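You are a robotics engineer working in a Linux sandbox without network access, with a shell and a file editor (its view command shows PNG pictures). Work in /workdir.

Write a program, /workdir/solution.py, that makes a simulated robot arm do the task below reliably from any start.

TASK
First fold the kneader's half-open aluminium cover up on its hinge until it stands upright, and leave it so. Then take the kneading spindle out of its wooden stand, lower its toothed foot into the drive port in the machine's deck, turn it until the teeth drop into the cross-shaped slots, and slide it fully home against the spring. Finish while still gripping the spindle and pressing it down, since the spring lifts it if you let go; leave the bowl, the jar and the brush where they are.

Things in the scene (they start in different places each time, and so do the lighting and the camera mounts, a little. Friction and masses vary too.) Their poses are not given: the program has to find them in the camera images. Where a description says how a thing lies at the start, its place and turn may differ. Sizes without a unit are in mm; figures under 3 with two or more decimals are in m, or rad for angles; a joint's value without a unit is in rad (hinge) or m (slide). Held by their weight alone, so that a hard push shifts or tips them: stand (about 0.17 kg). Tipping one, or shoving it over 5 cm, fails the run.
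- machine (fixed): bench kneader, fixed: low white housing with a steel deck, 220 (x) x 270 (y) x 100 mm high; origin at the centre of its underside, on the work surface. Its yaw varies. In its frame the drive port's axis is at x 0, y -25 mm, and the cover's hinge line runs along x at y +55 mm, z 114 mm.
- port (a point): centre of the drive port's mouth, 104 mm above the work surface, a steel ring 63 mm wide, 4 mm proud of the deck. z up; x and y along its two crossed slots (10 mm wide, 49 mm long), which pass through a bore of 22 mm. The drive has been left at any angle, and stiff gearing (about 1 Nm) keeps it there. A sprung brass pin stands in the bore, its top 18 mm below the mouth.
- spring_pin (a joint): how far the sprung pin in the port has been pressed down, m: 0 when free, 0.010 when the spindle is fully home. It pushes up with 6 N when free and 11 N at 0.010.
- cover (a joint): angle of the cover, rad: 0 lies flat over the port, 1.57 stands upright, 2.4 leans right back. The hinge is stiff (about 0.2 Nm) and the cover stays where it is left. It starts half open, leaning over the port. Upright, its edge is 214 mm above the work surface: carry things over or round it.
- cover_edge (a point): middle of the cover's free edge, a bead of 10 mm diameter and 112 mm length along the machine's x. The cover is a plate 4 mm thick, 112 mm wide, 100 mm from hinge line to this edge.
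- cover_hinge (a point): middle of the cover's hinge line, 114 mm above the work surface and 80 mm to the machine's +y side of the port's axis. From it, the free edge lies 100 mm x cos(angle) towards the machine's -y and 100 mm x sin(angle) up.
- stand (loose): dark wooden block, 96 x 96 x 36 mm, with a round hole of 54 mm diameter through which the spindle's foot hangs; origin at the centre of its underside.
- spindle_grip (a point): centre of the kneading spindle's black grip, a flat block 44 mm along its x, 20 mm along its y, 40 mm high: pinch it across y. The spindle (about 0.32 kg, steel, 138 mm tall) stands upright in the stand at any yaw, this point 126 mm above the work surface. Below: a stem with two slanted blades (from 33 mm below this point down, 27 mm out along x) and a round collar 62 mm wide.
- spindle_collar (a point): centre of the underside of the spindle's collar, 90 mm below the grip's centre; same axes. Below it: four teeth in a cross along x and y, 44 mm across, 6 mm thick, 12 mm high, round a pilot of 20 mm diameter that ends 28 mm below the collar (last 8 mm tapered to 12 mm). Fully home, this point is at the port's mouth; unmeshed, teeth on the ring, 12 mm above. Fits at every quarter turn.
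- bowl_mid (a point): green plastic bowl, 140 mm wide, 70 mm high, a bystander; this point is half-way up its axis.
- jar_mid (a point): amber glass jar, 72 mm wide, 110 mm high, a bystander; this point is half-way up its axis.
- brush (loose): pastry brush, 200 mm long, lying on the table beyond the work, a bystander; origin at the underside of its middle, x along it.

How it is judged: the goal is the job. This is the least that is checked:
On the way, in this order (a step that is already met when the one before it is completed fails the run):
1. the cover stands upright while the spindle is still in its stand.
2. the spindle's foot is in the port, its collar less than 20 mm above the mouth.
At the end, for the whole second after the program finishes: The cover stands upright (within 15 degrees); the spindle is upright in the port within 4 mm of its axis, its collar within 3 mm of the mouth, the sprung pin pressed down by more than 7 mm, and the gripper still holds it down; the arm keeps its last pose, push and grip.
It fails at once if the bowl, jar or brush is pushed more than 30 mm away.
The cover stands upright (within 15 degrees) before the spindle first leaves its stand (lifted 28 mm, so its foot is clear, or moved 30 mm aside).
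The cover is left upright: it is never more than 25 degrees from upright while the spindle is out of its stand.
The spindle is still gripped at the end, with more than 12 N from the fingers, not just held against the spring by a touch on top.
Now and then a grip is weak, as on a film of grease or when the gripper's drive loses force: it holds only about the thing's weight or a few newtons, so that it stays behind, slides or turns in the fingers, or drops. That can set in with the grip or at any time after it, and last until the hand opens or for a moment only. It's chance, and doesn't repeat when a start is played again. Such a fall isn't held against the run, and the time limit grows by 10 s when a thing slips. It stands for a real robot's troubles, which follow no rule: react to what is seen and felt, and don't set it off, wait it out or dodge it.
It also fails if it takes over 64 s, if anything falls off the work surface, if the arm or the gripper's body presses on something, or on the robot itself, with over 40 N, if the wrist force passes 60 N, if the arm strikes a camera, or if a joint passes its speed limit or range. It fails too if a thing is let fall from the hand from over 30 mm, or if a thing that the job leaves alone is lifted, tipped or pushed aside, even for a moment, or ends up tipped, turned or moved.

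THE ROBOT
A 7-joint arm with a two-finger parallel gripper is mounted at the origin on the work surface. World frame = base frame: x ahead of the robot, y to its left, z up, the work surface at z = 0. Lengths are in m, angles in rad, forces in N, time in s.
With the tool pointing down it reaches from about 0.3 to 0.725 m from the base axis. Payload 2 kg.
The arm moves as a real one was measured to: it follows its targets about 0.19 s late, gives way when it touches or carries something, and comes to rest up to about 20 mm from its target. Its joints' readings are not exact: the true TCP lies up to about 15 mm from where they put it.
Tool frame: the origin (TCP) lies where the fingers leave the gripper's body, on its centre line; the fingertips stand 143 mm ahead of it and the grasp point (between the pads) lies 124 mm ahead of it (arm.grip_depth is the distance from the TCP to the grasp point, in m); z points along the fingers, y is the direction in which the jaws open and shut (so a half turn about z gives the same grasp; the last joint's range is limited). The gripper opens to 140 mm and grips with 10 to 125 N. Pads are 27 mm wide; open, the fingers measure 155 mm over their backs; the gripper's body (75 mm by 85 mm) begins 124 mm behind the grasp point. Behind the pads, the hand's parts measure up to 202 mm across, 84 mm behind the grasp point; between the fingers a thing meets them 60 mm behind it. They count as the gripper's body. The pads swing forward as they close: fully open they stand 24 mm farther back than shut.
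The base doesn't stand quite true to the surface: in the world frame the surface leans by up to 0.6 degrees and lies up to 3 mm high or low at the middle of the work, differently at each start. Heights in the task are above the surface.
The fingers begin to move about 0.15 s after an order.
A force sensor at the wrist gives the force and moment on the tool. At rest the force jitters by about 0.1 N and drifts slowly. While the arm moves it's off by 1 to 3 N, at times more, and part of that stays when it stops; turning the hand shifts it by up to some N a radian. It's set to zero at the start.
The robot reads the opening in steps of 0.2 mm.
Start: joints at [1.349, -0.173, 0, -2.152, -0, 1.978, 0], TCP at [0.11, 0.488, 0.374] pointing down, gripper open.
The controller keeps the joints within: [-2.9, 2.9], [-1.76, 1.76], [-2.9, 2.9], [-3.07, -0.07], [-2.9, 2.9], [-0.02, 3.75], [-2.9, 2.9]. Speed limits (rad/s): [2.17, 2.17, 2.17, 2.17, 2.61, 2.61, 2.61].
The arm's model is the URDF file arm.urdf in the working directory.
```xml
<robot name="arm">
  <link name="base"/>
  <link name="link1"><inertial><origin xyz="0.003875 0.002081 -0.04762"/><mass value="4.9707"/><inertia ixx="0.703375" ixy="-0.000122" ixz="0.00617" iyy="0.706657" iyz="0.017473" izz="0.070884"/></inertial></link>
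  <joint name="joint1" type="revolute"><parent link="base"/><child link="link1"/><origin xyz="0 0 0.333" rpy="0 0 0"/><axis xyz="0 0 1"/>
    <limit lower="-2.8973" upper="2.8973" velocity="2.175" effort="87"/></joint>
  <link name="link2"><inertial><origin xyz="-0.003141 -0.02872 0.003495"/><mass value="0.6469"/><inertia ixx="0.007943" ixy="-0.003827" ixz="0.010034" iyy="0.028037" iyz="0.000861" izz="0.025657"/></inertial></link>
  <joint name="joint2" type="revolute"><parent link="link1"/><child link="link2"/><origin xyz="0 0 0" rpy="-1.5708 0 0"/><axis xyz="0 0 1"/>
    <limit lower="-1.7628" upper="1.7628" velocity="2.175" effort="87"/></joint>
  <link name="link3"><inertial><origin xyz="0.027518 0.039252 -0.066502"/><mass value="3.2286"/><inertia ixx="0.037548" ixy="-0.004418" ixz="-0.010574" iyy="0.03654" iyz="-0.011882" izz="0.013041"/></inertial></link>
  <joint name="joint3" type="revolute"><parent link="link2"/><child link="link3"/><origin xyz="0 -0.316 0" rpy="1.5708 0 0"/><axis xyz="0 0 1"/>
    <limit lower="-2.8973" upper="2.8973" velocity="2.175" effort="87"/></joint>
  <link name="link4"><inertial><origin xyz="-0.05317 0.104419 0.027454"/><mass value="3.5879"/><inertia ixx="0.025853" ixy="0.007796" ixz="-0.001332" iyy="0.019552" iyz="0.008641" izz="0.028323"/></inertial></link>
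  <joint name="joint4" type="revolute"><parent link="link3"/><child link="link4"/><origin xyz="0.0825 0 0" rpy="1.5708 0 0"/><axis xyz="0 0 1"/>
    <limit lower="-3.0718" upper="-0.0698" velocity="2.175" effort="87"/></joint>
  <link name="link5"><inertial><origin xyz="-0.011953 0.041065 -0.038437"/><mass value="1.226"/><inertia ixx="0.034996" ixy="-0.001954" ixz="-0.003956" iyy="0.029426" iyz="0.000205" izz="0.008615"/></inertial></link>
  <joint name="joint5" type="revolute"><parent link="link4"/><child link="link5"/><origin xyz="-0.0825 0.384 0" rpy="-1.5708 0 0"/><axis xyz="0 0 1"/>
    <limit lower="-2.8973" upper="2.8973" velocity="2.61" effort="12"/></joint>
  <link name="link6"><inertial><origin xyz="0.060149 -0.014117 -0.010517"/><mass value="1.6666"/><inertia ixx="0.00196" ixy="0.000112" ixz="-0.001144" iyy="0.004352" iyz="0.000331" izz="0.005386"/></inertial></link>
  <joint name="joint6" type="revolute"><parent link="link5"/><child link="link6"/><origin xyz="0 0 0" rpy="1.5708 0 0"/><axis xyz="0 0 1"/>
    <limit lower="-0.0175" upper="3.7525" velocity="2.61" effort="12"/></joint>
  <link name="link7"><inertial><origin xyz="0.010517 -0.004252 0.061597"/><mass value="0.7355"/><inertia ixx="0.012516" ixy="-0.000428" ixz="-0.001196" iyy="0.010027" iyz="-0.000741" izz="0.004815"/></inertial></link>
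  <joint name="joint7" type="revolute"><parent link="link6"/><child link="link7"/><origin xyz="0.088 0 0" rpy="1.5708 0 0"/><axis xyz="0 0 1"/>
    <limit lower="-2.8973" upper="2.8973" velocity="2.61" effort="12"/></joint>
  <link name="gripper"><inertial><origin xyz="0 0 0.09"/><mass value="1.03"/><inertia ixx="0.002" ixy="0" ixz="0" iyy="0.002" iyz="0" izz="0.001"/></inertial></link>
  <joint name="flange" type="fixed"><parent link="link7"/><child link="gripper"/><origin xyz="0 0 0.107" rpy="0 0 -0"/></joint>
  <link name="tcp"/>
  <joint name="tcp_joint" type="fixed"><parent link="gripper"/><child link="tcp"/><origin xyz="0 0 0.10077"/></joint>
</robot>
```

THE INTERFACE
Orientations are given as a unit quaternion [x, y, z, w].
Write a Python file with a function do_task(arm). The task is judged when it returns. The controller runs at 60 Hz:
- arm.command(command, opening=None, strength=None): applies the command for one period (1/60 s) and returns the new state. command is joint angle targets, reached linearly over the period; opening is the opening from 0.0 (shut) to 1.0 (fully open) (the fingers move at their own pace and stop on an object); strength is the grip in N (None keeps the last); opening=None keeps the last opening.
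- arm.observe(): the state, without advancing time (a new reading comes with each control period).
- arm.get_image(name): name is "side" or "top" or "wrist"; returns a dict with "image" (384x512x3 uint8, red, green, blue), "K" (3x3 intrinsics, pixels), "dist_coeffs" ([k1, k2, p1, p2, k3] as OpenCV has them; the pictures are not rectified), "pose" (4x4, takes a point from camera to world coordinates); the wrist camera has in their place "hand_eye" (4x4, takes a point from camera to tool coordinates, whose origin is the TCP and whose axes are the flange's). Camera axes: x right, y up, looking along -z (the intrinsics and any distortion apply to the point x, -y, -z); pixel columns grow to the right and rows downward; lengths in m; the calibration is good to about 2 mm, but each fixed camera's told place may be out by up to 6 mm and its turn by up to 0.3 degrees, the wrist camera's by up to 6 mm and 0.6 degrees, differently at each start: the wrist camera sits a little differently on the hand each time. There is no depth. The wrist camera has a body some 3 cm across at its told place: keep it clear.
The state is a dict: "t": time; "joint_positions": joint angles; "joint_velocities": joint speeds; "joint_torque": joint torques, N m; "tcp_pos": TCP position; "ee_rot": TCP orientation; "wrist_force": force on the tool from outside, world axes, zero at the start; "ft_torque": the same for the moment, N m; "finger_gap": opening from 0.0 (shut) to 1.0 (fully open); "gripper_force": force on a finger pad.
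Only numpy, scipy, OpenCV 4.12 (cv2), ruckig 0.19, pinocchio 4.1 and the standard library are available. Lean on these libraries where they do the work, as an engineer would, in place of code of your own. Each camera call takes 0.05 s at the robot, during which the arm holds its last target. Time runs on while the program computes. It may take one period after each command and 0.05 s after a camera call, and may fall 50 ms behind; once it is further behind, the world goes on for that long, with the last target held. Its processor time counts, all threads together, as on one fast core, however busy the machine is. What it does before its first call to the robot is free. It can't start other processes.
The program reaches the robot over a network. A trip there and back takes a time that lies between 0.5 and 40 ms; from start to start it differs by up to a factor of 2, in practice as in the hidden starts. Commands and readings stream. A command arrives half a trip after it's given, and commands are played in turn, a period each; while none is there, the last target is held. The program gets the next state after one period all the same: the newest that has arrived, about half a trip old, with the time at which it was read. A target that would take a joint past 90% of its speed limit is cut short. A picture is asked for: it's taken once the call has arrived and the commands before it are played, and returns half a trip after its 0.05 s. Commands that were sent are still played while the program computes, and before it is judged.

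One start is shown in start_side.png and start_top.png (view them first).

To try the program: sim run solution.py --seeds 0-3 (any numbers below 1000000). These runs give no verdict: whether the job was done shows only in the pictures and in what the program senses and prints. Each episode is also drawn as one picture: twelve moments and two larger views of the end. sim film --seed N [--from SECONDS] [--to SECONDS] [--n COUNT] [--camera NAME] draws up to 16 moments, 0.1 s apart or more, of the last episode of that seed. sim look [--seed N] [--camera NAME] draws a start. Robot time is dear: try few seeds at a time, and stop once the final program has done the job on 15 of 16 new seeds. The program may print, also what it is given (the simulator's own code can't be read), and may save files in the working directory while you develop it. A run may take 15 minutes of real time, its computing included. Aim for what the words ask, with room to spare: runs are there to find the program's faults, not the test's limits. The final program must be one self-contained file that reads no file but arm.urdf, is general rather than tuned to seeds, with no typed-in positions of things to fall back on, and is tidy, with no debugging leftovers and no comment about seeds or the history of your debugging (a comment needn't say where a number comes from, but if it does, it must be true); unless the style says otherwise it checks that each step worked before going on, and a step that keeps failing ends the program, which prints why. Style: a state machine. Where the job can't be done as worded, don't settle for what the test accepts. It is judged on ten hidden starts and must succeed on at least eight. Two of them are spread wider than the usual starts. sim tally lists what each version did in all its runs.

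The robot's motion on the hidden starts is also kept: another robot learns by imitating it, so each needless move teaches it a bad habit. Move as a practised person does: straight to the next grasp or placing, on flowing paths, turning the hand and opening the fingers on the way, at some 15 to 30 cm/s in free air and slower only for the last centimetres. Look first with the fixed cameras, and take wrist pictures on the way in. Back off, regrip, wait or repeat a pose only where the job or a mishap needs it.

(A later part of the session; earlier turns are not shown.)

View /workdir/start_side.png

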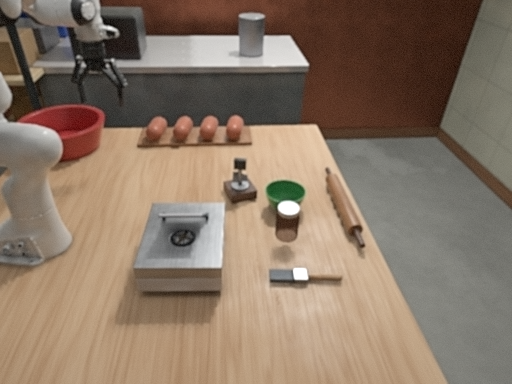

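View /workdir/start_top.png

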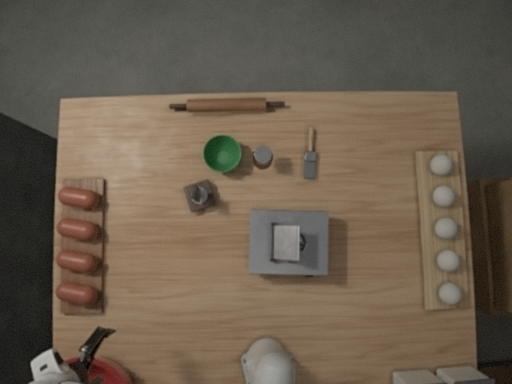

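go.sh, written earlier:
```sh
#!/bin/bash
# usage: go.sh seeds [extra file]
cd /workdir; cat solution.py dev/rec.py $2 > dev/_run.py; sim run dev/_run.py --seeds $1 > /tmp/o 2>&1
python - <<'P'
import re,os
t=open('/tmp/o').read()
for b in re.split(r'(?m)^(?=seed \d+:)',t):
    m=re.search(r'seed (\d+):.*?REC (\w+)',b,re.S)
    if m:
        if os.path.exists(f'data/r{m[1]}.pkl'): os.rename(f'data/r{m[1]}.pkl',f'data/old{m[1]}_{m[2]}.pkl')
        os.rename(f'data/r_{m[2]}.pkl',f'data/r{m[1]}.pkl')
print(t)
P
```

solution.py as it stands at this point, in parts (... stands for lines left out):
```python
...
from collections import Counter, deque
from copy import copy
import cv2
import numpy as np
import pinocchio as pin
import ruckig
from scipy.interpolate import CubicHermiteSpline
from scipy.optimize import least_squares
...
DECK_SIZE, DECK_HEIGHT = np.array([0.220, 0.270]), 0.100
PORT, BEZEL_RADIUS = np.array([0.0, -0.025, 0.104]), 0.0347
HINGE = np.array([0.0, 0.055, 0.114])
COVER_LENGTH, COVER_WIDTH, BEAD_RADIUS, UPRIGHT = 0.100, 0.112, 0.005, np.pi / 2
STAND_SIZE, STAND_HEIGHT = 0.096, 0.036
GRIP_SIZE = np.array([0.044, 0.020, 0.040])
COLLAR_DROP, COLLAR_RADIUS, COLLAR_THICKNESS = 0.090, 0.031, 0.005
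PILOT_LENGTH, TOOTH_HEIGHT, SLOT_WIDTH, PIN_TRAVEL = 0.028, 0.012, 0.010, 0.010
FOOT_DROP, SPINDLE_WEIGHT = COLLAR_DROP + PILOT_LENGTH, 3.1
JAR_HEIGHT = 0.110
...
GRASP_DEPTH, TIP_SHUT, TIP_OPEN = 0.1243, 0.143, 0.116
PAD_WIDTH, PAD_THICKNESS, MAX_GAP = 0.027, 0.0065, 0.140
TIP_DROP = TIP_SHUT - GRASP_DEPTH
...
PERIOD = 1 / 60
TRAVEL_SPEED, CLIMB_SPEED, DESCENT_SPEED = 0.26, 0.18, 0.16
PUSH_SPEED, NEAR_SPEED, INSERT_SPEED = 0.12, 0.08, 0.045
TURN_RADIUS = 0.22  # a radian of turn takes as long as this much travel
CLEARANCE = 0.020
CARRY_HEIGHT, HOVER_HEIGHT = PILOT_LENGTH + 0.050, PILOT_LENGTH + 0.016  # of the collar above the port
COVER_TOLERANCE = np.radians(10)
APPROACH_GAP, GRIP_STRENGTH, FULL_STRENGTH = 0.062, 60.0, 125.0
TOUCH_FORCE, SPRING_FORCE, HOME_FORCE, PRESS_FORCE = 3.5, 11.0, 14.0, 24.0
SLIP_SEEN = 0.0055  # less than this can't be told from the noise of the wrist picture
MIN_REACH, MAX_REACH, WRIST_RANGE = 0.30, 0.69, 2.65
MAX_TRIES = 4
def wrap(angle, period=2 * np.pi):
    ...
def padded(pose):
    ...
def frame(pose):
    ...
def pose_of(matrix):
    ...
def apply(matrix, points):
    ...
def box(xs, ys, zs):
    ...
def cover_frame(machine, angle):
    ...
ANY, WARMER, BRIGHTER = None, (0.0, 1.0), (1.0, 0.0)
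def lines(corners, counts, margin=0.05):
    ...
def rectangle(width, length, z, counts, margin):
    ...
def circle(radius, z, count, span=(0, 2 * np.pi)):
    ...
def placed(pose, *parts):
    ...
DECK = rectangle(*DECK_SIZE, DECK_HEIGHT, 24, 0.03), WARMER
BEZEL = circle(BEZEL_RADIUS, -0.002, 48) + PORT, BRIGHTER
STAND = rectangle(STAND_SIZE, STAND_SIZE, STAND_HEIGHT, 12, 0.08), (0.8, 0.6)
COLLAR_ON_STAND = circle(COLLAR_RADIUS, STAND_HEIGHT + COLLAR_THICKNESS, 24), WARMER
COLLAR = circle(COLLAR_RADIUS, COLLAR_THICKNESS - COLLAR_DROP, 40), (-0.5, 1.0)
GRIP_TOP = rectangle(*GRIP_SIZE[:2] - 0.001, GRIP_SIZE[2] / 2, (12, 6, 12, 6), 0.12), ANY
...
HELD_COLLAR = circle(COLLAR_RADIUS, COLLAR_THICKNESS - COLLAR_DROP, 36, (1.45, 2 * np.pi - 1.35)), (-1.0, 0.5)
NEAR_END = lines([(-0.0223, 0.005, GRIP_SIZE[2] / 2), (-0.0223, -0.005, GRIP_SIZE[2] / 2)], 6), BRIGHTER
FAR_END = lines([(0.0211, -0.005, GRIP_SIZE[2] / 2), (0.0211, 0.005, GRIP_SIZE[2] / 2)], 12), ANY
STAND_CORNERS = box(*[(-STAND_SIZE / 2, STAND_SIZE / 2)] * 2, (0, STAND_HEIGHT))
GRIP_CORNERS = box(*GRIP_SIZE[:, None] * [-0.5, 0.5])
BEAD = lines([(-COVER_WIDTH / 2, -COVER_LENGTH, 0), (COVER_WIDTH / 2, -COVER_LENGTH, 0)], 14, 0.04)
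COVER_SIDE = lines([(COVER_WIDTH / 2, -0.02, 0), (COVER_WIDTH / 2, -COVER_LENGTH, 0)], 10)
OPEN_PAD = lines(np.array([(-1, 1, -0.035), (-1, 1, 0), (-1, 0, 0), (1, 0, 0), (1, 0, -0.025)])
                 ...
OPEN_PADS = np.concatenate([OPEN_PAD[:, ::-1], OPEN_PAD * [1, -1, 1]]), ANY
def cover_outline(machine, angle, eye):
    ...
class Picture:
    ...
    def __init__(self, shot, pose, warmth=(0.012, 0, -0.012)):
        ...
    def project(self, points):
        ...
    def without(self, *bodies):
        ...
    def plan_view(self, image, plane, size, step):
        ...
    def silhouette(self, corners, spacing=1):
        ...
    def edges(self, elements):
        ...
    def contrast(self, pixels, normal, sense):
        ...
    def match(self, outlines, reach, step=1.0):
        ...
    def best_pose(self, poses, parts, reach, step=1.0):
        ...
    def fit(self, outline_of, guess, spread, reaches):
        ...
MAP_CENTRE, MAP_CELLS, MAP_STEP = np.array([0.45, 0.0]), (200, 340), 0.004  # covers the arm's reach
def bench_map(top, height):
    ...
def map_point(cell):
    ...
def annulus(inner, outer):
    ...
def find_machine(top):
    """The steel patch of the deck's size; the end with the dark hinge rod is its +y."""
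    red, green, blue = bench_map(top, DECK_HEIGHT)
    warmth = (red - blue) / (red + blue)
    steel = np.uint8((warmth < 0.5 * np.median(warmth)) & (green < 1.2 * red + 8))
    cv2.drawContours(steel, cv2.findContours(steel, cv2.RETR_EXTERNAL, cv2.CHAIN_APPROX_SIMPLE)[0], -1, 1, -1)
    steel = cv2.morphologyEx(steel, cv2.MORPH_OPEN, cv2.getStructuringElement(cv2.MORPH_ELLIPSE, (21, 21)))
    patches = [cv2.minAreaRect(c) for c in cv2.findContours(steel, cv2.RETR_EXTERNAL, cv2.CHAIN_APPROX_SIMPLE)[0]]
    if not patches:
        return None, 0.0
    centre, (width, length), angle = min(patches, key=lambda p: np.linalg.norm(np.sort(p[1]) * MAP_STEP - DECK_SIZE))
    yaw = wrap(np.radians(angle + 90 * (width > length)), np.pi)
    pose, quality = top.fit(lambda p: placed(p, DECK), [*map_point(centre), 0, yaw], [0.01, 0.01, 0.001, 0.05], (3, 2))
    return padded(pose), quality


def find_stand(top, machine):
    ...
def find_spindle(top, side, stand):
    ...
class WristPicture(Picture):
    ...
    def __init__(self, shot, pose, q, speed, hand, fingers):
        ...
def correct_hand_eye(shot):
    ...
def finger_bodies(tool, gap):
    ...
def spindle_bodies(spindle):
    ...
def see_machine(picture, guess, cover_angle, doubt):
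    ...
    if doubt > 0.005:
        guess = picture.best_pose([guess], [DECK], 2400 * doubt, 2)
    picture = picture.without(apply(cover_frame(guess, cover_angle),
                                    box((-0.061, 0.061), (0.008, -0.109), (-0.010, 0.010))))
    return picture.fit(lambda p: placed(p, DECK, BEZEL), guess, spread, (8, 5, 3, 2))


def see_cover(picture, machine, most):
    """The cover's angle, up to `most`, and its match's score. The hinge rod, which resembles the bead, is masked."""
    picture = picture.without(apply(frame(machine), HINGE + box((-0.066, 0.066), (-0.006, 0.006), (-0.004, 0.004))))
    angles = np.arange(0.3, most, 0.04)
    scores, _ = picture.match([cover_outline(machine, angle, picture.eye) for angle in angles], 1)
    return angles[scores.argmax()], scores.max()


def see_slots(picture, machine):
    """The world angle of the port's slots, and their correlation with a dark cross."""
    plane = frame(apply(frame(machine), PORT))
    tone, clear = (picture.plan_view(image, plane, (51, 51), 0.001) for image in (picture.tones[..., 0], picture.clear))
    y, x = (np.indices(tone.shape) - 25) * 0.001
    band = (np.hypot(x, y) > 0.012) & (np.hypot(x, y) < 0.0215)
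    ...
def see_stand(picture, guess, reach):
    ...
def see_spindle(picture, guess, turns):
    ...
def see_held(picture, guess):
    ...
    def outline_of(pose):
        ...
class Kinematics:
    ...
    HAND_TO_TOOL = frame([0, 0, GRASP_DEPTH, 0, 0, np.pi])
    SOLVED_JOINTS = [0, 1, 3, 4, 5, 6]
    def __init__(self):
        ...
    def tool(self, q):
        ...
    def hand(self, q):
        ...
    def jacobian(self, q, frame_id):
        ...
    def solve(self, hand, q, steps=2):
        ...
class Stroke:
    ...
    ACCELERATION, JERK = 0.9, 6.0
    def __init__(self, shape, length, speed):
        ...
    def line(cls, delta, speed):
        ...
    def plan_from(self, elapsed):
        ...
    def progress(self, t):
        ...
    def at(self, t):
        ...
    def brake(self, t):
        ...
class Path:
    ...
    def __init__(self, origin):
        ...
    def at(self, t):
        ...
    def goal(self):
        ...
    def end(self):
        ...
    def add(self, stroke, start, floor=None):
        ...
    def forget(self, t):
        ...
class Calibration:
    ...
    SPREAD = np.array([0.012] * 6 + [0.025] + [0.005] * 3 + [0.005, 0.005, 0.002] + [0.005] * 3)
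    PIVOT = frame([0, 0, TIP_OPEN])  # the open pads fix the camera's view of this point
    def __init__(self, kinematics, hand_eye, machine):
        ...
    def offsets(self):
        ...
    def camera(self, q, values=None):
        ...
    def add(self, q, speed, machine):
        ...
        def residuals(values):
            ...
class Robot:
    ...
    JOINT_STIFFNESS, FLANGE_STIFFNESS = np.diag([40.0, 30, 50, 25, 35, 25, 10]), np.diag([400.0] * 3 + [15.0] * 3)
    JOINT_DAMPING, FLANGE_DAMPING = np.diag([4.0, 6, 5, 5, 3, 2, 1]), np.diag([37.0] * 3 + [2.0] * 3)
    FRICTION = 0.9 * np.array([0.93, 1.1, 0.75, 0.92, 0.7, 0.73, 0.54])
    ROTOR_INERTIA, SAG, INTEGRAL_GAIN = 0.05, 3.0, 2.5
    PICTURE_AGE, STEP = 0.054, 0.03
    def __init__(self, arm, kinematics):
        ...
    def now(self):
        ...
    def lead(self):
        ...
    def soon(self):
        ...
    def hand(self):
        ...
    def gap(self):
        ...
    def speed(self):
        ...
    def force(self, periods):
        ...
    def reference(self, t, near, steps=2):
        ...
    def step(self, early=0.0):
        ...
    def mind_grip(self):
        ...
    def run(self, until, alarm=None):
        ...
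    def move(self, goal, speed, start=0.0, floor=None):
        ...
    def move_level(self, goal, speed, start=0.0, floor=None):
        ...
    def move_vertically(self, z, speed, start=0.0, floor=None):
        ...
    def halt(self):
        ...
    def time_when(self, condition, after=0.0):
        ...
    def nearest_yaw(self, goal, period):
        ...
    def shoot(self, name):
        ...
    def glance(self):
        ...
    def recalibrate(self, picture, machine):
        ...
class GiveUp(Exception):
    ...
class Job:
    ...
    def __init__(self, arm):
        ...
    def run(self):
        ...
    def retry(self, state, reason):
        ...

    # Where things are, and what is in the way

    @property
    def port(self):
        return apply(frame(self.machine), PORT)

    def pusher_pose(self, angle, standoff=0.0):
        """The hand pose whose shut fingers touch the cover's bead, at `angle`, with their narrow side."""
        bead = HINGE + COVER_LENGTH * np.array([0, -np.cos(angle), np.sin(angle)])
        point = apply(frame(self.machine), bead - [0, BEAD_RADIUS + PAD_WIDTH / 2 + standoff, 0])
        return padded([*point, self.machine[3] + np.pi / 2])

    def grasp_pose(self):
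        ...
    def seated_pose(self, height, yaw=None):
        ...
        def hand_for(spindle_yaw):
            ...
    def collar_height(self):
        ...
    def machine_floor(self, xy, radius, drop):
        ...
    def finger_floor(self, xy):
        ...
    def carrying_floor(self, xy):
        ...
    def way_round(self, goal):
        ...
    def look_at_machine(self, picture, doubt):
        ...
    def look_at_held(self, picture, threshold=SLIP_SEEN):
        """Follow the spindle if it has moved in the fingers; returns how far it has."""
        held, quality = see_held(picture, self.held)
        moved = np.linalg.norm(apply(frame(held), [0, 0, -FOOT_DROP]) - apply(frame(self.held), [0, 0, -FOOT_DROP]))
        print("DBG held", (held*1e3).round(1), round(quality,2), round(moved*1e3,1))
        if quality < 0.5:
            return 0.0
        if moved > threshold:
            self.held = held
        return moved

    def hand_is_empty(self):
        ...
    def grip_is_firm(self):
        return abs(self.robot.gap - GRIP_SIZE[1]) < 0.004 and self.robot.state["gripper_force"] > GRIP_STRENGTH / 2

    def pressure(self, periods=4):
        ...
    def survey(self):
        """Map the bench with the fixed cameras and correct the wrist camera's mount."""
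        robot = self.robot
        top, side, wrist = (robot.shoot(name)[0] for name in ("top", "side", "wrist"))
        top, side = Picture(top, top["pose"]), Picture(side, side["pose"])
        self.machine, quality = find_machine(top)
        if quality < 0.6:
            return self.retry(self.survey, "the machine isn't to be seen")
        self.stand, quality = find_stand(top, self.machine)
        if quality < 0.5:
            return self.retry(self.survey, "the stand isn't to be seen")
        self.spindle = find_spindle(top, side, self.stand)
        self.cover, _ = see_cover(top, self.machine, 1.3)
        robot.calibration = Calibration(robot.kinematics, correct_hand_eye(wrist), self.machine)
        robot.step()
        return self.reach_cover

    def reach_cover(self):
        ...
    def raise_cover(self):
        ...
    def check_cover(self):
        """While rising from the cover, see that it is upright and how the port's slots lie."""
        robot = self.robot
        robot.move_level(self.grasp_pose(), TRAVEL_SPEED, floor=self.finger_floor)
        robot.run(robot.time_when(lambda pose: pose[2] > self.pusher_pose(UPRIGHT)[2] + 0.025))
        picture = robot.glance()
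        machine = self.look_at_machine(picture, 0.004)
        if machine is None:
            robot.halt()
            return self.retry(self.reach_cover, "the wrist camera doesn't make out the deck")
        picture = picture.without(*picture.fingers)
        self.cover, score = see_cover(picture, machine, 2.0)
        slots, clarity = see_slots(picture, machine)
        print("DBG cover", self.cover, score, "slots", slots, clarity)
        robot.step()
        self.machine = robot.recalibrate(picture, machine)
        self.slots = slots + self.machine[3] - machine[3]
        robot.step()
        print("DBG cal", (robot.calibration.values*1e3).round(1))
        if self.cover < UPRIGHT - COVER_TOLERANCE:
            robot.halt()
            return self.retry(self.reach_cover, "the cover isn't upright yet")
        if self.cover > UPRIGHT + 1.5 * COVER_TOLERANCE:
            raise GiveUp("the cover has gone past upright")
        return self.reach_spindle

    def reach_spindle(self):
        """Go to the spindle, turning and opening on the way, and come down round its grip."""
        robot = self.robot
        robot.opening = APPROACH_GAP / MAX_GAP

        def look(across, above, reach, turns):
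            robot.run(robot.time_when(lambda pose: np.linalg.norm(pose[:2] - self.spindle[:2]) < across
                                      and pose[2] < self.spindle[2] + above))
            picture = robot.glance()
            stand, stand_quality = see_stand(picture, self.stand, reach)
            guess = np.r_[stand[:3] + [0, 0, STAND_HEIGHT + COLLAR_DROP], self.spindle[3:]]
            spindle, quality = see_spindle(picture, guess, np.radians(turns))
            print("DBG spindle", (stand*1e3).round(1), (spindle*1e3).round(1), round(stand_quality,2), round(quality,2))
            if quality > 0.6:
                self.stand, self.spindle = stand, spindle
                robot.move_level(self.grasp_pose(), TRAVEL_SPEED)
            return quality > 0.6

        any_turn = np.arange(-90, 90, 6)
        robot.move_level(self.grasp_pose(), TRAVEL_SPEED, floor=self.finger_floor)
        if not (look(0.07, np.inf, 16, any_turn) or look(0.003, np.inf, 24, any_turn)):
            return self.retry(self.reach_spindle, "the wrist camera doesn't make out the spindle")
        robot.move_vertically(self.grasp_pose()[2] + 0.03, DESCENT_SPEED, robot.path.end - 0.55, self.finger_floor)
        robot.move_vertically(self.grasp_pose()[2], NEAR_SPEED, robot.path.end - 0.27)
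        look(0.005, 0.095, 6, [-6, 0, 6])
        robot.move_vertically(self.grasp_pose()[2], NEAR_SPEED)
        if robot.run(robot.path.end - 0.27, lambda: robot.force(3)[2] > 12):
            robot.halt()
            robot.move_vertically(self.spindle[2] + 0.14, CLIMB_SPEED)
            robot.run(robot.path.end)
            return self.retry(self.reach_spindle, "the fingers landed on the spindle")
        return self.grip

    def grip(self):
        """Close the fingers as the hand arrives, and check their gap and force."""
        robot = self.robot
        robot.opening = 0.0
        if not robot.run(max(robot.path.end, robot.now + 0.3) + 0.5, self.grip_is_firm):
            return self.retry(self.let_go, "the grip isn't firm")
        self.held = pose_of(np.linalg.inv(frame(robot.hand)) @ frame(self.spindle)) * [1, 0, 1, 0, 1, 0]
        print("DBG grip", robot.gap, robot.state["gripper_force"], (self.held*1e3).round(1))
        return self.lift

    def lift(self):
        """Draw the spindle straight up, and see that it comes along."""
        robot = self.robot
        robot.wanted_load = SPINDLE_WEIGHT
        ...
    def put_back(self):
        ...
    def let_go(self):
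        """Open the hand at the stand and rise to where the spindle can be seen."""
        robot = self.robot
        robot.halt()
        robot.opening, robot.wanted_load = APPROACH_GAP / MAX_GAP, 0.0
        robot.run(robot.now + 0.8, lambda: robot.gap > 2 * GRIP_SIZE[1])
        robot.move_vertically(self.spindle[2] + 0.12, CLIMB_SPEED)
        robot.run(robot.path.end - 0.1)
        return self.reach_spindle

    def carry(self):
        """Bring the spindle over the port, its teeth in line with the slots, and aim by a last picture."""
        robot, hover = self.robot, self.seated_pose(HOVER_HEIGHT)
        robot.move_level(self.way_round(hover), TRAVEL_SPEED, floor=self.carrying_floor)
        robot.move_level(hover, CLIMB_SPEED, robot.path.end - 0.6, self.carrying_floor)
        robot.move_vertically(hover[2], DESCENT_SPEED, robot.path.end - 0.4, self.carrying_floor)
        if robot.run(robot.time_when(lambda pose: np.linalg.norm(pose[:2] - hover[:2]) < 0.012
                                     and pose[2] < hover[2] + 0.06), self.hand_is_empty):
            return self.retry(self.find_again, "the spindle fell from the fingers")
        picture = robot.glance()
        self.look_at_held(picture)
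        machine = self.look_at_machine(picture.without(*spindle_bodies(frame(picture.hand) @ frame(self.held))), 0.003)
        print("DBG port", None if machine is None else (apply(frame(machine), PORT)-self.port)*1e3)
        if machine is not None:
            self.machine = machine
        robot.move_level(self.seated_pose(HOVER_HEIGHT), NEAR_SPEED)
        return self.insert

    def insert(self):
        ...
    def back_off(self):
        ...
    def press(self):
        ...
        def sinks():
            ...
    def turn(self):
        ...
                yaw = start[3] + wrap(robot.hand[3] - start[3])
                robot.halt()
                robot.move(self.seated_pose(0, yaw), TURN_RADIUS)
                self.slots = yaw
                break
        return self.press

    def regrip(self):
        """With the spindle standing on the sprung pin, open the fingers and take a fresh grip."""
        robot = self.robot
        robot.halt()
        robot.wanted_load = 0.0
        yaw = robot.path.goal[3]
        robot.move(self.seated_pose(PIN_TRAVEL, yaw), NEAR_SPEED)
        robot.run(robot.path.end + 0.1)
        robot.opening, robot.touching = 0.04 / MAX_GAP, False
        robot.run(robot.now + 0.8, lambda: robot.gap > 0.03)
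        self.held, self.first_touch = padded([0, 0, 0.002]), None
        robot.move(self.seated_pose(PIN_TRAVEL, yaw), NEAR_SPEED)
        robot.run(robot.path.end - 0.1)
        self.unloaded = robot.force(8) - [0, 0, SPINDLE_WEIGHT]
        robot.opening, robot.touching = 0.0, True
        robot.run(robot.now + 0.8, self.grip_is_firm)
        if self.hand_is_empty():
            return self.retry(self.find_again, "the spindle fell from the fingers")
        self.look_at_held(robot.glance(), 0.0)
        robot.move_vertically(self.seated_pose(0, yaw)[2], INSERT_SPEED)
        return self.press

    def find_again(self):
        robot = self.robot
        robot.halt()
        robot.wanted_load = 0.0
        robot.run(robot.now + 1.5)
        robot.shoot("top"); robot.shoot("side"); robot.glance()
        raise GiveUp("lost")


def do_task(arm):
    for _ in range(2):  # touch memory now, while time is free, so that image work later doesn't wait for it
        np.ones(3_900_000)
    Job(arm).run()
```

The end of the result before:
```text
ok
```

```bash
cd /workdir && cp solution.py dev/v10.py && python - <<'P'
s=open('solution.py').read()
def rep(a,b):
    global s
    assert s.count(a)==1,(s.count(a),a); s=s.replace(a,b)
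rep('''    """The steel patch of the deck's size; the end with the dark hinge rod is its +y."""''',
    '''    """The steel patch of the deck's size. Its hinge is taken to be on the robot's left, the world's +y."""''')
rep('''def see_cover(picture, machine, most):
    """The cover's angle, up to `most`, and its match's score. The hinge rod, which resembles the bead, is masked."""
    picture = picture.without(apply(frame(machine), HINGE + box((-0.066, 0.066), (-0.006, 0.006), (-0.004, 0.004))))
    angles = np.arange(0.3, most, 0.04)
    scores, _ = picture.match([cover_outline(machine, angle, picture.eye) for angle in angles], 1)
    return angles[scores.argmax()], scores.max()
''','''def see_cover(picture, machine, most):
    """The cover's angle, up to `most`, and its match's score."""
    rod = HINGE + box((-0.066, 0.066), (-0.006, 0.006), (-0.004, 0.004))  # it resembles the bead
    picture = picture.without(apply(frame(machine), rod))
    angles = np.arange(0.3, most, 0.03)
    scores, _ = picture.match([cover_outline(machine, angle, picture.eye) for angle in angles], 1)
    scores[np.abs(angles - UPRIGHT) < 2 * COVER_TOLERANCE] *= 1.35  # the fingers hide part of a raised bead
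    return angles[scores.argmax()], scores.max()
''')
rep('''        if moved > threshold:
            self.held = held
        return moved
''','''        if moved > SLIP_SEEN:
            self.robot.strength = FULL_STRENGTH
        if moved > threshold:
            self.held = held
''')
rep('''        """Follow the spindle if it has moved in the fingers; returns how far it has."""''','''        """Follow the spindle if it has moved in the fingers, and then squeeze harder."""''')
rep('''        if quality < 0.5:
            return 0.0
        if moved > SLIP''','''        if quality < 0.5:
            return
        if moved > SLIP''')
rep('''    def pusher_pose(self, angle''','''    @property
    def spindle_in_port(self):
        """Whether the spindle last stood free in the port rather than in its stand."""
        return np.linalg.norm(self.spindle[:2] - self.port[:2]) < COLLAR_RADIUS

    def resting_pose(self, in_port, yaw):
        """The pose of the spindle standing on the sprung pin, or in the stand."""
        collar = self.port + [0, 0, PIN_TRAVEL] if in_port else self.stand[:3] + [0, 0, STAND_HEIGHT]
        return padded([*collar + [0, 0, COLLAR_DROP], yaw])

    def pusher_pose(self, angle''')
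rep('''            stand, stand_quality = see_stand(picture, self.stand, reach)
            guess = np.r_[stand[:3] + [0, 0, STAND_HEIGHT + COLLAR_DROP], self.spindle[3:]]
            spindle, quality = see_spindle(picture, guess, np.radians(turns))
            print("DBG spindle", (stand*1e3).round(1), (spindle*1e3).round(1), round(stand_quality,2), round(quality,2))
            if quality > 0.6:
                self.stand, self.spindle = stand, spindle
''','''            guess, stand = self.spindle, self.stand
            if not self.spindle_in_port:
                stand, _ = see_stand(picture, stand, reach)
                guess = np.r_[stand[:3] + [0, 0, STAND_HEIGHT + COLLAR_DROP], guess[3:]]
            spindle, quality = see_spindle(picture, guess, np.radians(turns))
            print("DBG spindle", (stand*1e3).round(1), (spindle*1e3).round(1), round(quality,2))
            if quality > 0.6:
                self.stand, self.spindle = stand, spindle
''')
rep('''"the wrist camera doesn't make out the spindle")''','''"the spindle isn't to be seen standing in its stand or the port")''')
rep('''        print("DBG grip", robot.gap, robot.state["gripper_force"], (self.held*1e3).round(1))
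        return self.lift
''','''        print("DBG grip", robot.gap, robot.state["gripper_force"], (self.held*1e3).round(1))
        if not self.spindle_in_port:
            return self.lift
        robot.touching = True
        self.look_at_held(robot.glance(), 0.0)
        return self.insert
''')
rep('''        """Open the hand at the stand and rise to where the spindle can be seen."""
        robot = self.robot
        robot.halt()
        robot.opening, robot.wanted_load = APPROACH_GAP / MAX_GAP, 0.0
        robot.run(robot.now + 0.8, lambda: robot.gap > 2 * GRIP_SIZE[1])
        robot.move_vertically(self.spindle[2] + 0.12, CLIMB_SPEED)
''','''        """Open the hand and rise to where the standing spindle can be seen."""
        robot = self.robot
        robot.halt()
        robot.opening, robot.wanted_load, robot.touching = APPROACH_GAP / MAX_GAP, 0.0, False
        robot.run(robot.now + 0.8, lambda: robot.gap > 2 * GRIP_SIZE[1])
        robot.move_vertically(max(self.spindle[2] + 0.10, robot.path.goal[2]), CLIMB_SPEED)
''')
rep('''            self.machine = machine
        robot.move_level(self.seated_pose(HOVER_HEIGHT), NEAR_SPEED)
        return self.insert
''','''            self.machine = machine
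        return self.insert
''')
rep('''        robot = self.robot
        robot.move_vertically(self.seated_pose(0)[2], INSERT_SPEED, robot.path.end - 0.25)
''','''        robot = self.robot
        robot.move_level(self.seated_pose(0), NEAR_SPEED)
        robot.move_vertically(self.seated_pose(0)[2], INSERT_SPEED, robot.path.end - 0.25)
''')
i=s.index('    def regrip(self):'); j=s.index('def do_task')
s=s[:i]+'''    def regrip(self):
        """Let the spindle stand on the sprung pin, and set the opened fingers round its grip anew."""
        robot = self.robot
        robot.halt()
        robot.wanted_load = 0.0
        self.spindle = self.resting_pose(True, robot.path.goal[3])
        robot.move(self.seated_pose(PIN_TRAVEL, self.spindle[3]), NEAR_SPEED)
        robot.run(robot.path.end - 0.1)
        robot.opening, robot.touching = 2 * GRIP_SIZE[1] / MAX_GAP, False
        robot.run(robot.now + 0.8, lambda: robot.gap > 1.5 * GRIP_SIZE[1])
        robot.move(self.grasp_pose(), NEAR_SPEED)
        robot.run(robot.path.end - 0.27)
        return self.grip

    def find_again(self):
        """Expect a dropped spindle in the stand or the port, whichever is nearer; anywhere else it falls over."""
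        hand = self.robot.hand
        to_stand, to_port = (np.linalg.norm(hand[:2] - centre[:2]) for centre in (self.stand, self.port))
        if min(to_stand, to_port) > 0.08:
            raise GiveUp("the spindle has fallen on its side, and this program can't stand it up")
        self.spindle = self.resting_pose(to_port < to_stand, hand[3])
        return self.let_go


'''+s[j:]
open('solution.py','w').write(s)
P
cat > dev/stage.py <<'P'
# staged mishaps, one kind per episode (chosen by a queue file)
_T={}
import os as _os
def _kind():
    q=open('/workdir/dev/queue.txt').read().split()
    for i,k in enumerate(q):
        try: _os.close(_os.open(f'/workdir/dev/lock{i}',_os.O_CREAT|_os.O_EXCL)); return k
        except FileExistsError: pass
_T['k']=_kind()
_slots=see_slots
def see_slots(p,m):
    a,c=_slots(p,m)
    return a+{'slotA':.3,'slotB':-.6}.get(_T['k'],0),c
def _in(name): return any(x.endswith(' s  '+name) for x in _R['out'])
def tamper(job,q,o,st):
    rb=job.robot; k=_T['k']
    if 'said' not in _T: _T['said']=1; print('STAGED',k)
    if o>0.1 and 't0' in _T: _T['over']=1
    if 'over' in _T: return q,o,st
    start={'stay':lambda:_in('lift'),'press':lambda:_in('press'),'port':lambda:_in('insert') and job.collar_height()<.04,
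           'stand':lambda:_in('carry')}.get(k,lambda:False)
    if 't0' not in _T and start(): _T['t0']=rb.now; _T['gap']=rb.state['finger_gap']; print('STAGED on',rb.now,rb.gap)
    if 't0' in _T:
        if k in('stay','press'): o=WEAK
        elif rb.now<_T['t0']+.3: o=.19
    return q,o,st
WEAK=.1415
P
cat dev/pivot.py; grep -n "DBG grip" -r data/*.pkl -l | head -1; python - <<'P'
import pickle
R=pickle.load(open('/workdir/data/r17.pkl','rb'))
for l in R['log'][::12]:
    if l[1]['gripper_force']>1 or 0<l[2]<.3: print(round(l[1]['t'],2),round(l[2]*140,2),round(l[1]['finger_gap']*140,1),round(l[1]['gripper_force'],1))
P
```

```text
_g=Job.grasp_pose
Job.grasp_pose=lambda s:_g(s)+[0,0,.026,0,0,0]
_X={}
def tamper(job,q,o,st): return q,_X.get('o',o),_X.get('st',st)
def _lift(s):
    r=s.robot; r.wanted_load=3.1
    r.move_vertically(.30,.18); r.run(r.path.end)
    r.move(r.path.goal+[0,0,0,0,1.1,0],.2); r.run(r.path.end+.3)
    def rep(tag):
        R=frame(r.hand)[:3,:3]; print('EXP',tag,round(r.now,2),round(r.gap*1e3,2),round(r.state['gripper_force'],1),'My',round(r.state['ft_torque']@R[:,1],3),r.force(5))
    rep('60'); r.glance()
    for st in (30,18,10):
        _X['st']=st; r.run(r.now+.6); rep(st)
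    r.glance()
    for g in np.arange(.0185,.0215,.0002):
        _X['o']=g/.14; r.run(r.now+.4); rep(round(g*1e3,1))
        if int(round(g*1e4))%4==1: r.glance()
Job.lift=_lift
data/old16_10af051e.pkl
3.73 0.0 -0.0 1.7
3.92 0.0 -0.0 2.2
4.12 0.0 -0.0 1.5
10.53 0.0 16.3 61.4
10.72 0.0 16.3 61.4
10.93 0.0 16.3 61.4
11.12 0.0 16.3 61.4
11.32 0.0 16.3 61.4
11.53 0.0 16.3 61.4
11.72 0.0 16.3 61.4
11.93 0.0 16.3 61.4
12.12 0.0 16.3 61.4
12.32 0.0 16.3 61.4
12.53 0.0 16.3 61.5
12.72 0.0 16.3 61.5
12.93 0.0 16.3 61.5
13.12 0.0 16.3 61.5
13.32 0.0 16.3 61.6
13.53 0.0 16.3 61.6
13.72 0.0 16.3 61.6
14.01 0.0 16.3 61.6
14.21 0.0 16.3 61.6
14.41 0.0 16.3 61.6
14.61 0.0 16.3 61.6
14.81 0.0 16.3 61.6
15.01 0.0 16.3 61.6
15.21 0.0 16.3 61.6
15.41 0.0 16.3 61.6
15.61 0.0 16.3 61.6
15.88 18.5 16.3 61.6
16.08 18.5 18.7 22.7
16.37 18.7 18.7 22.7
16.57 18.7 19.0 19.7
16.77 18.9 19.0 19.7
16.97 18.9 19.0 16.7
17.24 19.1 19.0 16.7
17.44 19.1 19.2 13.7
17.64 19.3 19.2 13.6
17.84 19.3 19.4 10.7
18.12 19.5 19.4 10.6
18.32 19.5 19.6 7.7
18.52 19.7 19.6 7.5
18.73 19.7 19.8 4.7
18.93 19.7 19.8 4.6
19.21 19.9 19.8 2.0
19.41 19.9 19.8 0.0
19.61 20.1 20.1 0.0
19.81 20.1 20.1 0.0
20.08 20.3 20.3 0.0
20.28 20.3 20.3 0.0
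20.48 20.5 20.5 0.0
20.68 20.5 20.5 0.0
20.97 20.7 20.5 0.0
21.17 20.7 20.7 0.0
21.37 20.9 20.7 0.0
21.57 20.9 20.9 0.0
21.84 21.1 20.9 0.0
22.04 21.1 21.1 0.0
22.24 21.3 21.1 0.0
22.44 21.3 21.4 0.0
```

```bash
cd /workdir && python - <<'P'
import pickle,numpy as np
for s in [4,5,6,7,8,9,16,18,19,20,21,22,23,24,25,26,27]:
    R=pickle.load(open(f'/workdir/data/r{s}.pkl','rb'))
    a=np.array([(l[1]['t'],l[1]['finger_gap']*140,l[1]['gripper_force']) for l in R['log']]); a=a[a[:,2]>30]
    print(s,a[:,1].min().round(1),np.median(a[:,1]).round(1),a[:,2].max().round(0),a[-1].round(1))
R=pickle.load(open(f'/workdir/data/r4.pkl','rb')); print('\n'.join(R['out']))
P
```

```text
4 17.2 17.9 86.0 [15.9 17.4 80.4]
5 18.1 18.1 81.0 [13.9 18.1 80.5]
6 17.9 17.9 81.0 [11.7 17.9 80.8]
7 17.9 17.9 82.0 [13.7 17.9 80.5]
8 17.2 17.2 87.0 [12.2 17.2 86.1]
9 17.2 17.9 84.0 [16.4 17.2 80. ]
16 18.3 18.3 63.0 [15.5 18.3 62.5]
18 18.5 18.5 62.0 [13.3 18.5 61.1]
19 18.5 18.5 63.0 [13.  18.5 62.4]
20 18.3 18.3 63.0 [13.8 18.3 62.4]
21 18.5 18.5 62.0 [11.5 18.5 61.2]
22 18.3 18.3 61.0 [13.6 18.3 61.3]
23 18.3 18.3 61.0 [11.8 18.3 61.2]
24 18.3 18.3 62.0 [12.5 18.3 61.5]
25 18.5 18.5 63.0 [11.9 18.5 61.3]
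26 18.5 18.5 62.0 [13.7 18.5 60.8]
27 18.3 18.3 64.0 [12.2 18.3 63.1]
 0.00 s  survey
 0.33 s  reach_cover
DBG cover 0.9599999999999997 0.9999999999999997 0.39450029532114667
 2.04 s  raise_cover
 3.74 s  check_cover
DBG cover 1.5599999999999996 0.2537224491437276 slots 0.13962634015954636 0.9113242907239564
DBG cal [ 2.1  9.   2.1 -6.8 14.8 -6.9 25.8  1.   0.   2.3  0.3 -2.3  0.   0.8 -2.3  0.6]
 4.06 s  reach_spindle
DBG spindle [ 555.9 -123.6    1.5 1475.1] [ 556.3 -124.   127.3 2798.7   -8.     5.3] 0.74 0.83
DBG spindle [ 556.4 -126.     2.5 1468.9] [ 555.7 -125.6  129.1 2818.     3.2    5.6] 0.85 0.93
 7.05 s  grip
DBG grip 0.017876 79.67708945274353 [ 0.  -0.   2.3 -0.   2.   0. ]
 7.43 s  lift
DBG held [-0.1 -0.5  1.  -0.1 -0.3 -0.1] 1.0 1.4
 7.97 s  carry
DBG held [ 4.4 -0.4 -7.3 -0.1 52.1 -0.1] 0.83 8.2
DBG port [ 0.861  -0.8651  2.3197]
 9.92 s  insert
10.65 s  press
DBG held [ 5.6 -0.9 -9.8 -0.  46.9 -0.5] 0.97 3.2
DBG end -0.008158613700459755 [ 1.3286 -1.6662  9.5714] 0.017876 80.5411434173584
11.18 s  setback: the spindle slips in the fingers
11.18 s  regrip
DBG held [  4.3   0.7 -15.5   0.1  41.4   0.4] 0.97 15.4
12.90 s  press
DBG held [  3.6   0.1 -11.9   0.1  41.5  -0.1] 0.88 3.7
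DBG end -0.011292623380751737 [-0.5527  3.1614  8.0946] 0.017222 86.32080719224177
13.50 s  setback: the spindle slips in the fingers
13.50 s  regrip
DBG held [ 0.7  0.6 -5.8 -0.1 12.5  0.5] 0.97 5.8
15.28 s  press
DBG held [ 1.   0.6 -6.2 -0.2  9.   0.6] 1.0 0.8
DBG end -0.0012725488623197417 [-1.9187  0.4585 16.8627] 0.01744 80.3713519788289
15.95 s  done: the cover is upright and the spindle is held home
```

```bash
cd /workdir && python - <<'P'
s=open('solution.py').read()
a='''        return abs(self.robot.gap - GRIP_SIZE[1]) < 0.004 and self.robot.state["gripper_force"] > GRIP_STRENGTH / 2'''
b='''        squeezed = self.robot.state["gripper_force"] > GRIP_STRENGTH / 2
        return squeezed and not self.hand_is_empty() and self.robot.gap < GRIP_SIZE[1] + 0.002'''
assert a in s; s=s.replace(a,b)
open('solution.py','w').write(s)
P
sed -i 's/if k in(.stay.,.press.): o=WEAK/if k in("stay","press"): o={"stay":.1428,"press":.1405}[k]/' dev/stage.py
rm -f dev/lock*; echo "slotA slotB stay press port stand" > dev/queue.txt; bash dev/go.sh 30-35 dev/stage.py | grep -v "DBG cal"
```

```text
seed 30: ran (17.52 s, 0.07 s of it while the program computed)
  peaks (forces smoothed over 0.04 s; joint_speed as a share of its limit): {'wrist_N': 19.51, 'joint_speed': 0.31}
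  printed:
     0.00 s  survey
    STAGED press
     0.23 s  reach_cover
    DBG cover 0.7199999999999995 0.7199999999999995 0.5828896363576254
     2.40 s  raise_cover
     4.45 s  check_cover
    DBG cover 1.529999999999999 0.35556009113788606 slots 1.4660765716752369 0.9232182617028345
     4.74 s  reach_spindle
    DBG spindle [ 505.6 -200.     1.4 1104.6] [ 503.3 -199.5  127.9  713.5   -6.5  -29.9] 0.89
    DBG spindle [ 505.5 -196.     3.5 1090.1] [ 502.6 -199.6  128.3  717.5  -15.5  -14. ] 0.93
     7.41 s  grip
    DBG grip 0.018312000000000002 60.097827315330505 [ -0.1   0.    2.1   0.  -15.4  -0. ]
     7.78 s  lift
    DBG held [ 0.3 -0.3  1.7 -0.  -9.8 -0.1] 1.0 0.6
     8.30 s  carry
    DBG held [ 0.4  0.4  2.1 -0.1 -0.7  0.5] 0.7 1.4
    DBG port [-0.587   0.7811 -1.0611]
     9.84 s  insert
    10.71 s  press
    STAGED on 10.7083 0.018312000000000002
    DBG held [  0.5  -0.2   2.7   0.  -12.6  -0.1] 1.0 1.1
    DBG end -0.00045728591347253544 0.009758867292423243 [-1.4259 -1.2267 23.1314] 0.019838 10.646535605192184
    11.62 s  setback: the spindle slips in the fingers
    11.62 s  regrip
    12.42 s  grip
    DBG grip 0.018312000000000002 60.725834369659424 [ 1.2  0.  -0.7 -0.  -6.7  0. ]
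    DBG held [  1.4   0.7   0.5  -0.  -13.5   0.6] 1.0 1.7
    12.80 s  insert
    12.83 s  press
    DBG held [  1.8  -1.4  24.2  -0.1 -32.3  -0.9] 1.0 24.0
    DBG end 0.007559706258177701 None [ 5.476  -0.4685  1.5408] 0.020710000000000003 15.470520257949829
    13.67 s  setback: the spindle slips in the fingers
    13.67 s  regrip
    14.78 s  grip
    DBG grip 0.018312000000000002 59.86484348773956 [-0.2  0.   1.7  0.  -2.5  0. ]
    DBG held [-0.4  1.   0.9 -0.  -3.6  0.8] 1.0 1.4
    15.17 s  insert
    15.20 s  press
    DBG held [-0.6  0.6  0.6 -0.1 -6.7  0.6] 1.0 0.5
    DBG end -0.0005385955447037294 0.0017274939501711467 [-0.7226  0.7883 18.1076] 0.018312000000000002 61.86794400215149
    16.15 s  done: the cover is upright and the spindle is held home
    REC c867ddb3
seed 31: ran (18.36 s, 0.1 s of it while the program computed)
  peaks (forces smoothed over 0.04 s; joint_speed as a share of its limit): {'wrist_N': 29.09, 'joint_speed': 0.61}
  printed:
     0.00 s  survey
    STAGED slotA
     0.33 s  reach_cover
    DBG cover 0.5999999999999996 0.7199999999999995 0.43685535589853924
     3.72 s  raise_cover
     5.78 s  check_cover
    DBG cover 1.499999999999999 0.3045426785945892 slots 1.417010721276371 0.941322727276242
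     6.08 s  reach_spindle
    DBG spindle [ 586.9   87.8    2.  1014.7] [585.3  86.4 128.4  60.6 -11.7  12.6] 0.94
    DBG spindle [ 587.2   86.6    0.9 1012.1] [584.9  86.  127.1  55.2 -17.6   6.4] 0.87
     8.65 s  grip
    DBG grip 0.018530000000000005 59.66658174991608 [ -0.2  -0.    1.3   0.  -16.2   0. ]
     9.02 s  lift
    DBG held [  0.2   0.5   1.8  -0.1 -10.    0.6] 1.0 0.8
     9.57 s  carry
    DBG held [ 0.3  0.7  2.1 -0.1 -9.5  0.7] 0.72 0.3
    DBG port [ 2.5374  1.8747 -0.1658]
    11.83 s  insert
    12.70 s  press
    DBG held [ 0.4  0.6  1.5 -0.2 -8.8  0.8] 1.0 0.3
    DBG end 0.010385937230126874 0.011222523827103412 [-2.7033  0.2471 32.3298] 0.018530000000000005 62.28229880332947
    13.60 s  setback: the teeth rest on the ring
    13.60 s  turn
    15.92 s  press
    DBG held [  0.7   0.5   0.7  -0.1 -12.6   0.7] 1.0 1.4
    DBG end -0.0010897533780373225 0.011222523827103412 [-1.2313 -1.3231 21.534 ] 0.018530000000000005 61.19547486305237
    17.05 s  done: the cover is upright and the spindle is held home
    REC 1858ef41
seed 32: ran (19.88 s, 0.18 s of it while the program computed)
  peaks (forces smoothed over 0.04 s; joint_speed as a share of its limit): {'wrist_N': 20.34, 'joint_speed': 0.5}
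  printed:
     0.00 s  survey
    STAGED stay
     0.32 s  reach_cover
    DBG cover 0.5099999999999998 0.7199999999999995 0.37736403942108154
     3.62 s  raise_cover
     5.66 s  check_cover
    DBG cover 1.529999999999999 0.40217978060245513 slots 0.5061454830783556 0.8839968256783995
     5.97 s  reach_spindle
    DBG spindle [455.4 203.3   1.7  80. ] [455.4 202.8 128.  468.3 -13.1  14.3] 0.86
    DBG spindle [455.3 200.3   0.6 105.2] [455.3 201.2 125.  404.4 -15.3  -7.3] 0.91
     8.72 s  grip
    DBG grip 0.018530000000000005 59.741867780685425 [ -0.5  -0.    1.9  -0.  -14.1  -0. ]
     9.08 s  lift
    STAGED on 9.0833 0.018530000000000005
    DBG held [ -0.9  -0.6 -29.8   0.    6.9  -0.5] 1.0 31.8
     9.62 s  setback: the spindle slips in the fingers
     9.62 s  put_back
    DBG held [ -1.2  -0.3 -31.9   0.   48.6  -0.3] 0.35 5.6
    11.42 s  let_go
    12.48 s  reach_spindle
    DBG spindle [455.7 200.4   1.  101.6] [455.3 201.2 125.9 393.2 -14.9 -10.3] 0.92
    DBG spindle [455.3 200.2  -0.1 107.1] [455.1 201.1 124.7 399.8 -14.7  -9.9] 0.92
    13.57 s  grip
    DBG grip 0.018530000000000005 60.01742362976074 [ -0.3  -0.    2.    0.  -13.7  -0. ]
    13.94 s  lift
    DBG held [  0.3  -0.4   1.6  -0.  -10.4  -0.3] 1.0 0.6
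    14.49 s  carry
    DBG held [ 0.6 -0.5  0.9 -0.   0.9 -0.3] 0.87 1.3
    DBG port [ 0.8598 -0.9255 -2.5795]
    16.65 s  insert
    17.53 s  press
    DBG held [ 0.9 -0.2  0.5 -0.  -5.4 -0. ] 1.0 1.1
    DBG end -0.0011253011749638442 0.008550879488807894 [-1.0726 -0.3484 22.4562] 0.018530000000000005 61.979910135269165
    18.47 s  done: the cover is upright and the spindle is held home
    REC 93b0b0c5
seed 33: ran (19.49 s, 0.12 s of it while the program computed)
  peaks (forces smoothed over 0.04 s; joint_speed as a share of its limit): {'wrist_N': 32.89, 'joint_speed': 0.26}
  printed:
     0.00 s  survey
    STAGED slotB
     0.33 s  reach_cover
    DBG cover 0.5999999999999996 0.5999999999999996 0.4032200574874878
     2.18 s  raise_cover
     4.38 s  check_cover
    DBG cover 1.559999999999999 0.39862070381641396 slots -0.37310719724073715 0.9238440412539783
     4.70 s  reach_spindle
    DBG spindle [ 551.5 -229.     2.3  246. ] [ 552.3 -229.   128.6  982.7    0.3   12. ] 0.88
    DBG spindle [ 551.6 -228.1    0.4  241.3] [ 551.3 -227.6  126.1  813.9   -3.     0.7] 0.92
     8.14 s  grip
    DBG grip 0.018530000000000005 58.505571484565735 [ 0.5  0.   2.  -0.  -2.1  0. ]
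     8.53 s  lift
    DBG held [ 0.9  0.3  3.9 -0.   4.9  0.2] 0.96 2.0
     9.07 s  carry
    DBG held [ 1.3 -0.2 -0.9 -0.  17.7 -0.2] 0.76 5.0
    DBG port [ 0.2331 -0.6509 -0.6649]
    11.44 s  insert
    12.29 s  press
    DBG held [ 1.4  0.3 -1.  -0.  14.   0.4] 0.89 5.0
    DBG end 0.015523715264341861 0.01644490033010594 [-2.4859 -2.0404 35.6097] 0.01635 130.85835778210878
    13.21 s  setback: the teeth rest on the ring
    13.21 s  turn
    16.99 s  press
    DBG held [ 1.4 -0.3 -0.9  0.  11.4 -0.3] 0.98 4.9
    DBG end 0.0038408537877281657 0.01644490033010594 [-0.6636  0.9475 27.3528] 0.01635 129.895987506182
    18.12 s  done: the cover is upright and the spindle is held home
    REC 7e3e0c72
seed 34: ran (13.4 s, 0.05 s of it while the program computed)
  peaks (forces smoothed over 0.04 s; joint_speed as a share of its limit): {'wrist_N': 29.27, 'joint_speed': 0.31}
  printed:
     0.00 s  survey
    STAGED port
     0.30 s  reach_cover
    DBG cover 0.8999999999999995 0.8999999999999995 0.4197511672973633
     2.15 s  raise_cover
     3.98 s  check_cover
    DBG cover 1.559999999999999 0.4211332350969315 slots 1.1868238913561442 0.919422049335512
     4.30 s  reach_spindle
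    DBG spindle [ 533.1 -208.4    0.8  342.5] [ 534.  -208.1  127.3 1124.7    1.9    0.3] 0.93
    DBG spindle [ 533.9 -208.2   -0.1  338. ] [ 534.4 -208.8  126.4 1120.1   -4.2    4.2] 0.93
     7.40 s  grip
    DBG grip 0.018312000000000002 58.44657897949219 [ 0.3 -0.   2.2 -0.  -4.2  0. ]
     7.78 s  lift
    DBG held [ 0.8  0.8  2.9 -0.  -1.2  0.6] 0.91 1.2
     8.33 s  carry
    DBG held [ 1.2  1.5  2.1 -0.   8.4  1.3] 0.72 1.4
    DBG port [-0.7507 -0.101   0.6554]
    10.33 s  insert
    STAGED on 10.65 0.018312000000000002
    11.50 s  press
    DBG held [ 1.   2.4 -6.9 -0.1 22.8  2. ] 0.81 10.3
    DBG end 0.006035136760105794 0.01668069564940175 [-2.643  -2.3109 25.8894] 0.014606000000000001 127.09901030844776
    12.08 s  done: the cover is upright and the spindle is held home
    REC 41d1cc38
seed 35: ran (24.13 s, 0.14 s of it while the program computed)
  peaks (forces smoothed over 0.04 s; joint_speed as a share of its limit): {'wrist_N': 19.05, 'joint_speed': 0.46}
  printed:
     0.00 s  survey
    STAGED stand
     0.33 s  reach_cover
    DBG cover 0.5699999999999997 0.5699999999999997 0.4973056713740031
     4.14 s  raise_cover
     6.39 s  check_cover
    DBG cover 1.529999999999999 0.39848053157329566 slots 0.10471975511965978 0.9281531097910763
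     6.69 s  reach_spindle
    DBG spindle [420.5 223.9   1.  545.9] [ 419.7  223.   127.2 1978.7   -7.9   -9.5] 0.93
    DBG spindle [420.2 225.    3.5 551.2] [ 419.9  223.8  129.5 1982.5  -12.6   -7.5] 0.91
    10.17 s  grip
    DBG grip 0.018530000000000005 59.009209871292114 [  0.2   0.    2.    0.  -12.5  -0. ]
    10.55 s  lift
    DBG held [  0.6  -0.3   2.4  -0.  -16.7  -0.3] 0.96 1.0
    11.10 s  carry
    STAGED on 11.1 0.018530000000000005
    11.67 s  setback: the spindle fell from the fingers
    11.67 s  find_again
    11.67 s  let_go
    14.37 s  reach_spindle
    DBG spindle [421.3 226.3   1.3 534.8] [ 424.7  221.8  127.4 1980.6   -7.8  -12.3] 0.88
    DBG spindle [420.6 224.8   3.  547. ] [ 425.   220.7  129.2 1991.   -11.2   -7.9] 0.91
    16.44 s  grip
    DBG grip 0.018530000000000005 58.7697833776474 [ -0.2   0.    1.8  -0.  -12.4  -0. ]
    16.82 s  lift
    DBG held [  0.1  -0.2   2.2   0.  -12.1  -0.2] 0.98 0.5
    17.38 s  carry
    DBG held [ 0.6 -0.3  1.3 -0.  -0.4 -0.2] 0.7 1.2
    DBG port [-0.6407 -0.8601  1.3286]
    21.02 s  insert
    21.83 s  press
    DBG held [  0.5   0.    4.    0.1 -11.7  -0. ] 0.96 1.9
    DBG end -0.0006983262831939674 0.009118388490029675 [ 0.4451 -0.7176 22.6473] 0.018530000000000005 61.376609802246094
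    22.75 s  done: the cover is upright and the spindle is held home
    REC 8c5b525b
seed 30 drawn, picture: /workdir/pics/film_55_30.png
seed 31 drawn, picture: /workdir/pics/film_55_31.png
seed 32 drawn, picture: /workdir/pics/film_55_32.png
seed 33 drawn, picture: /workdir/pics/film_55_33.png
seed 34 drawn, picture: /workdir/pics/film_55_34.png
seed 35 drawn, picture: /workdir/pics/film_55_35.png
6 run
```

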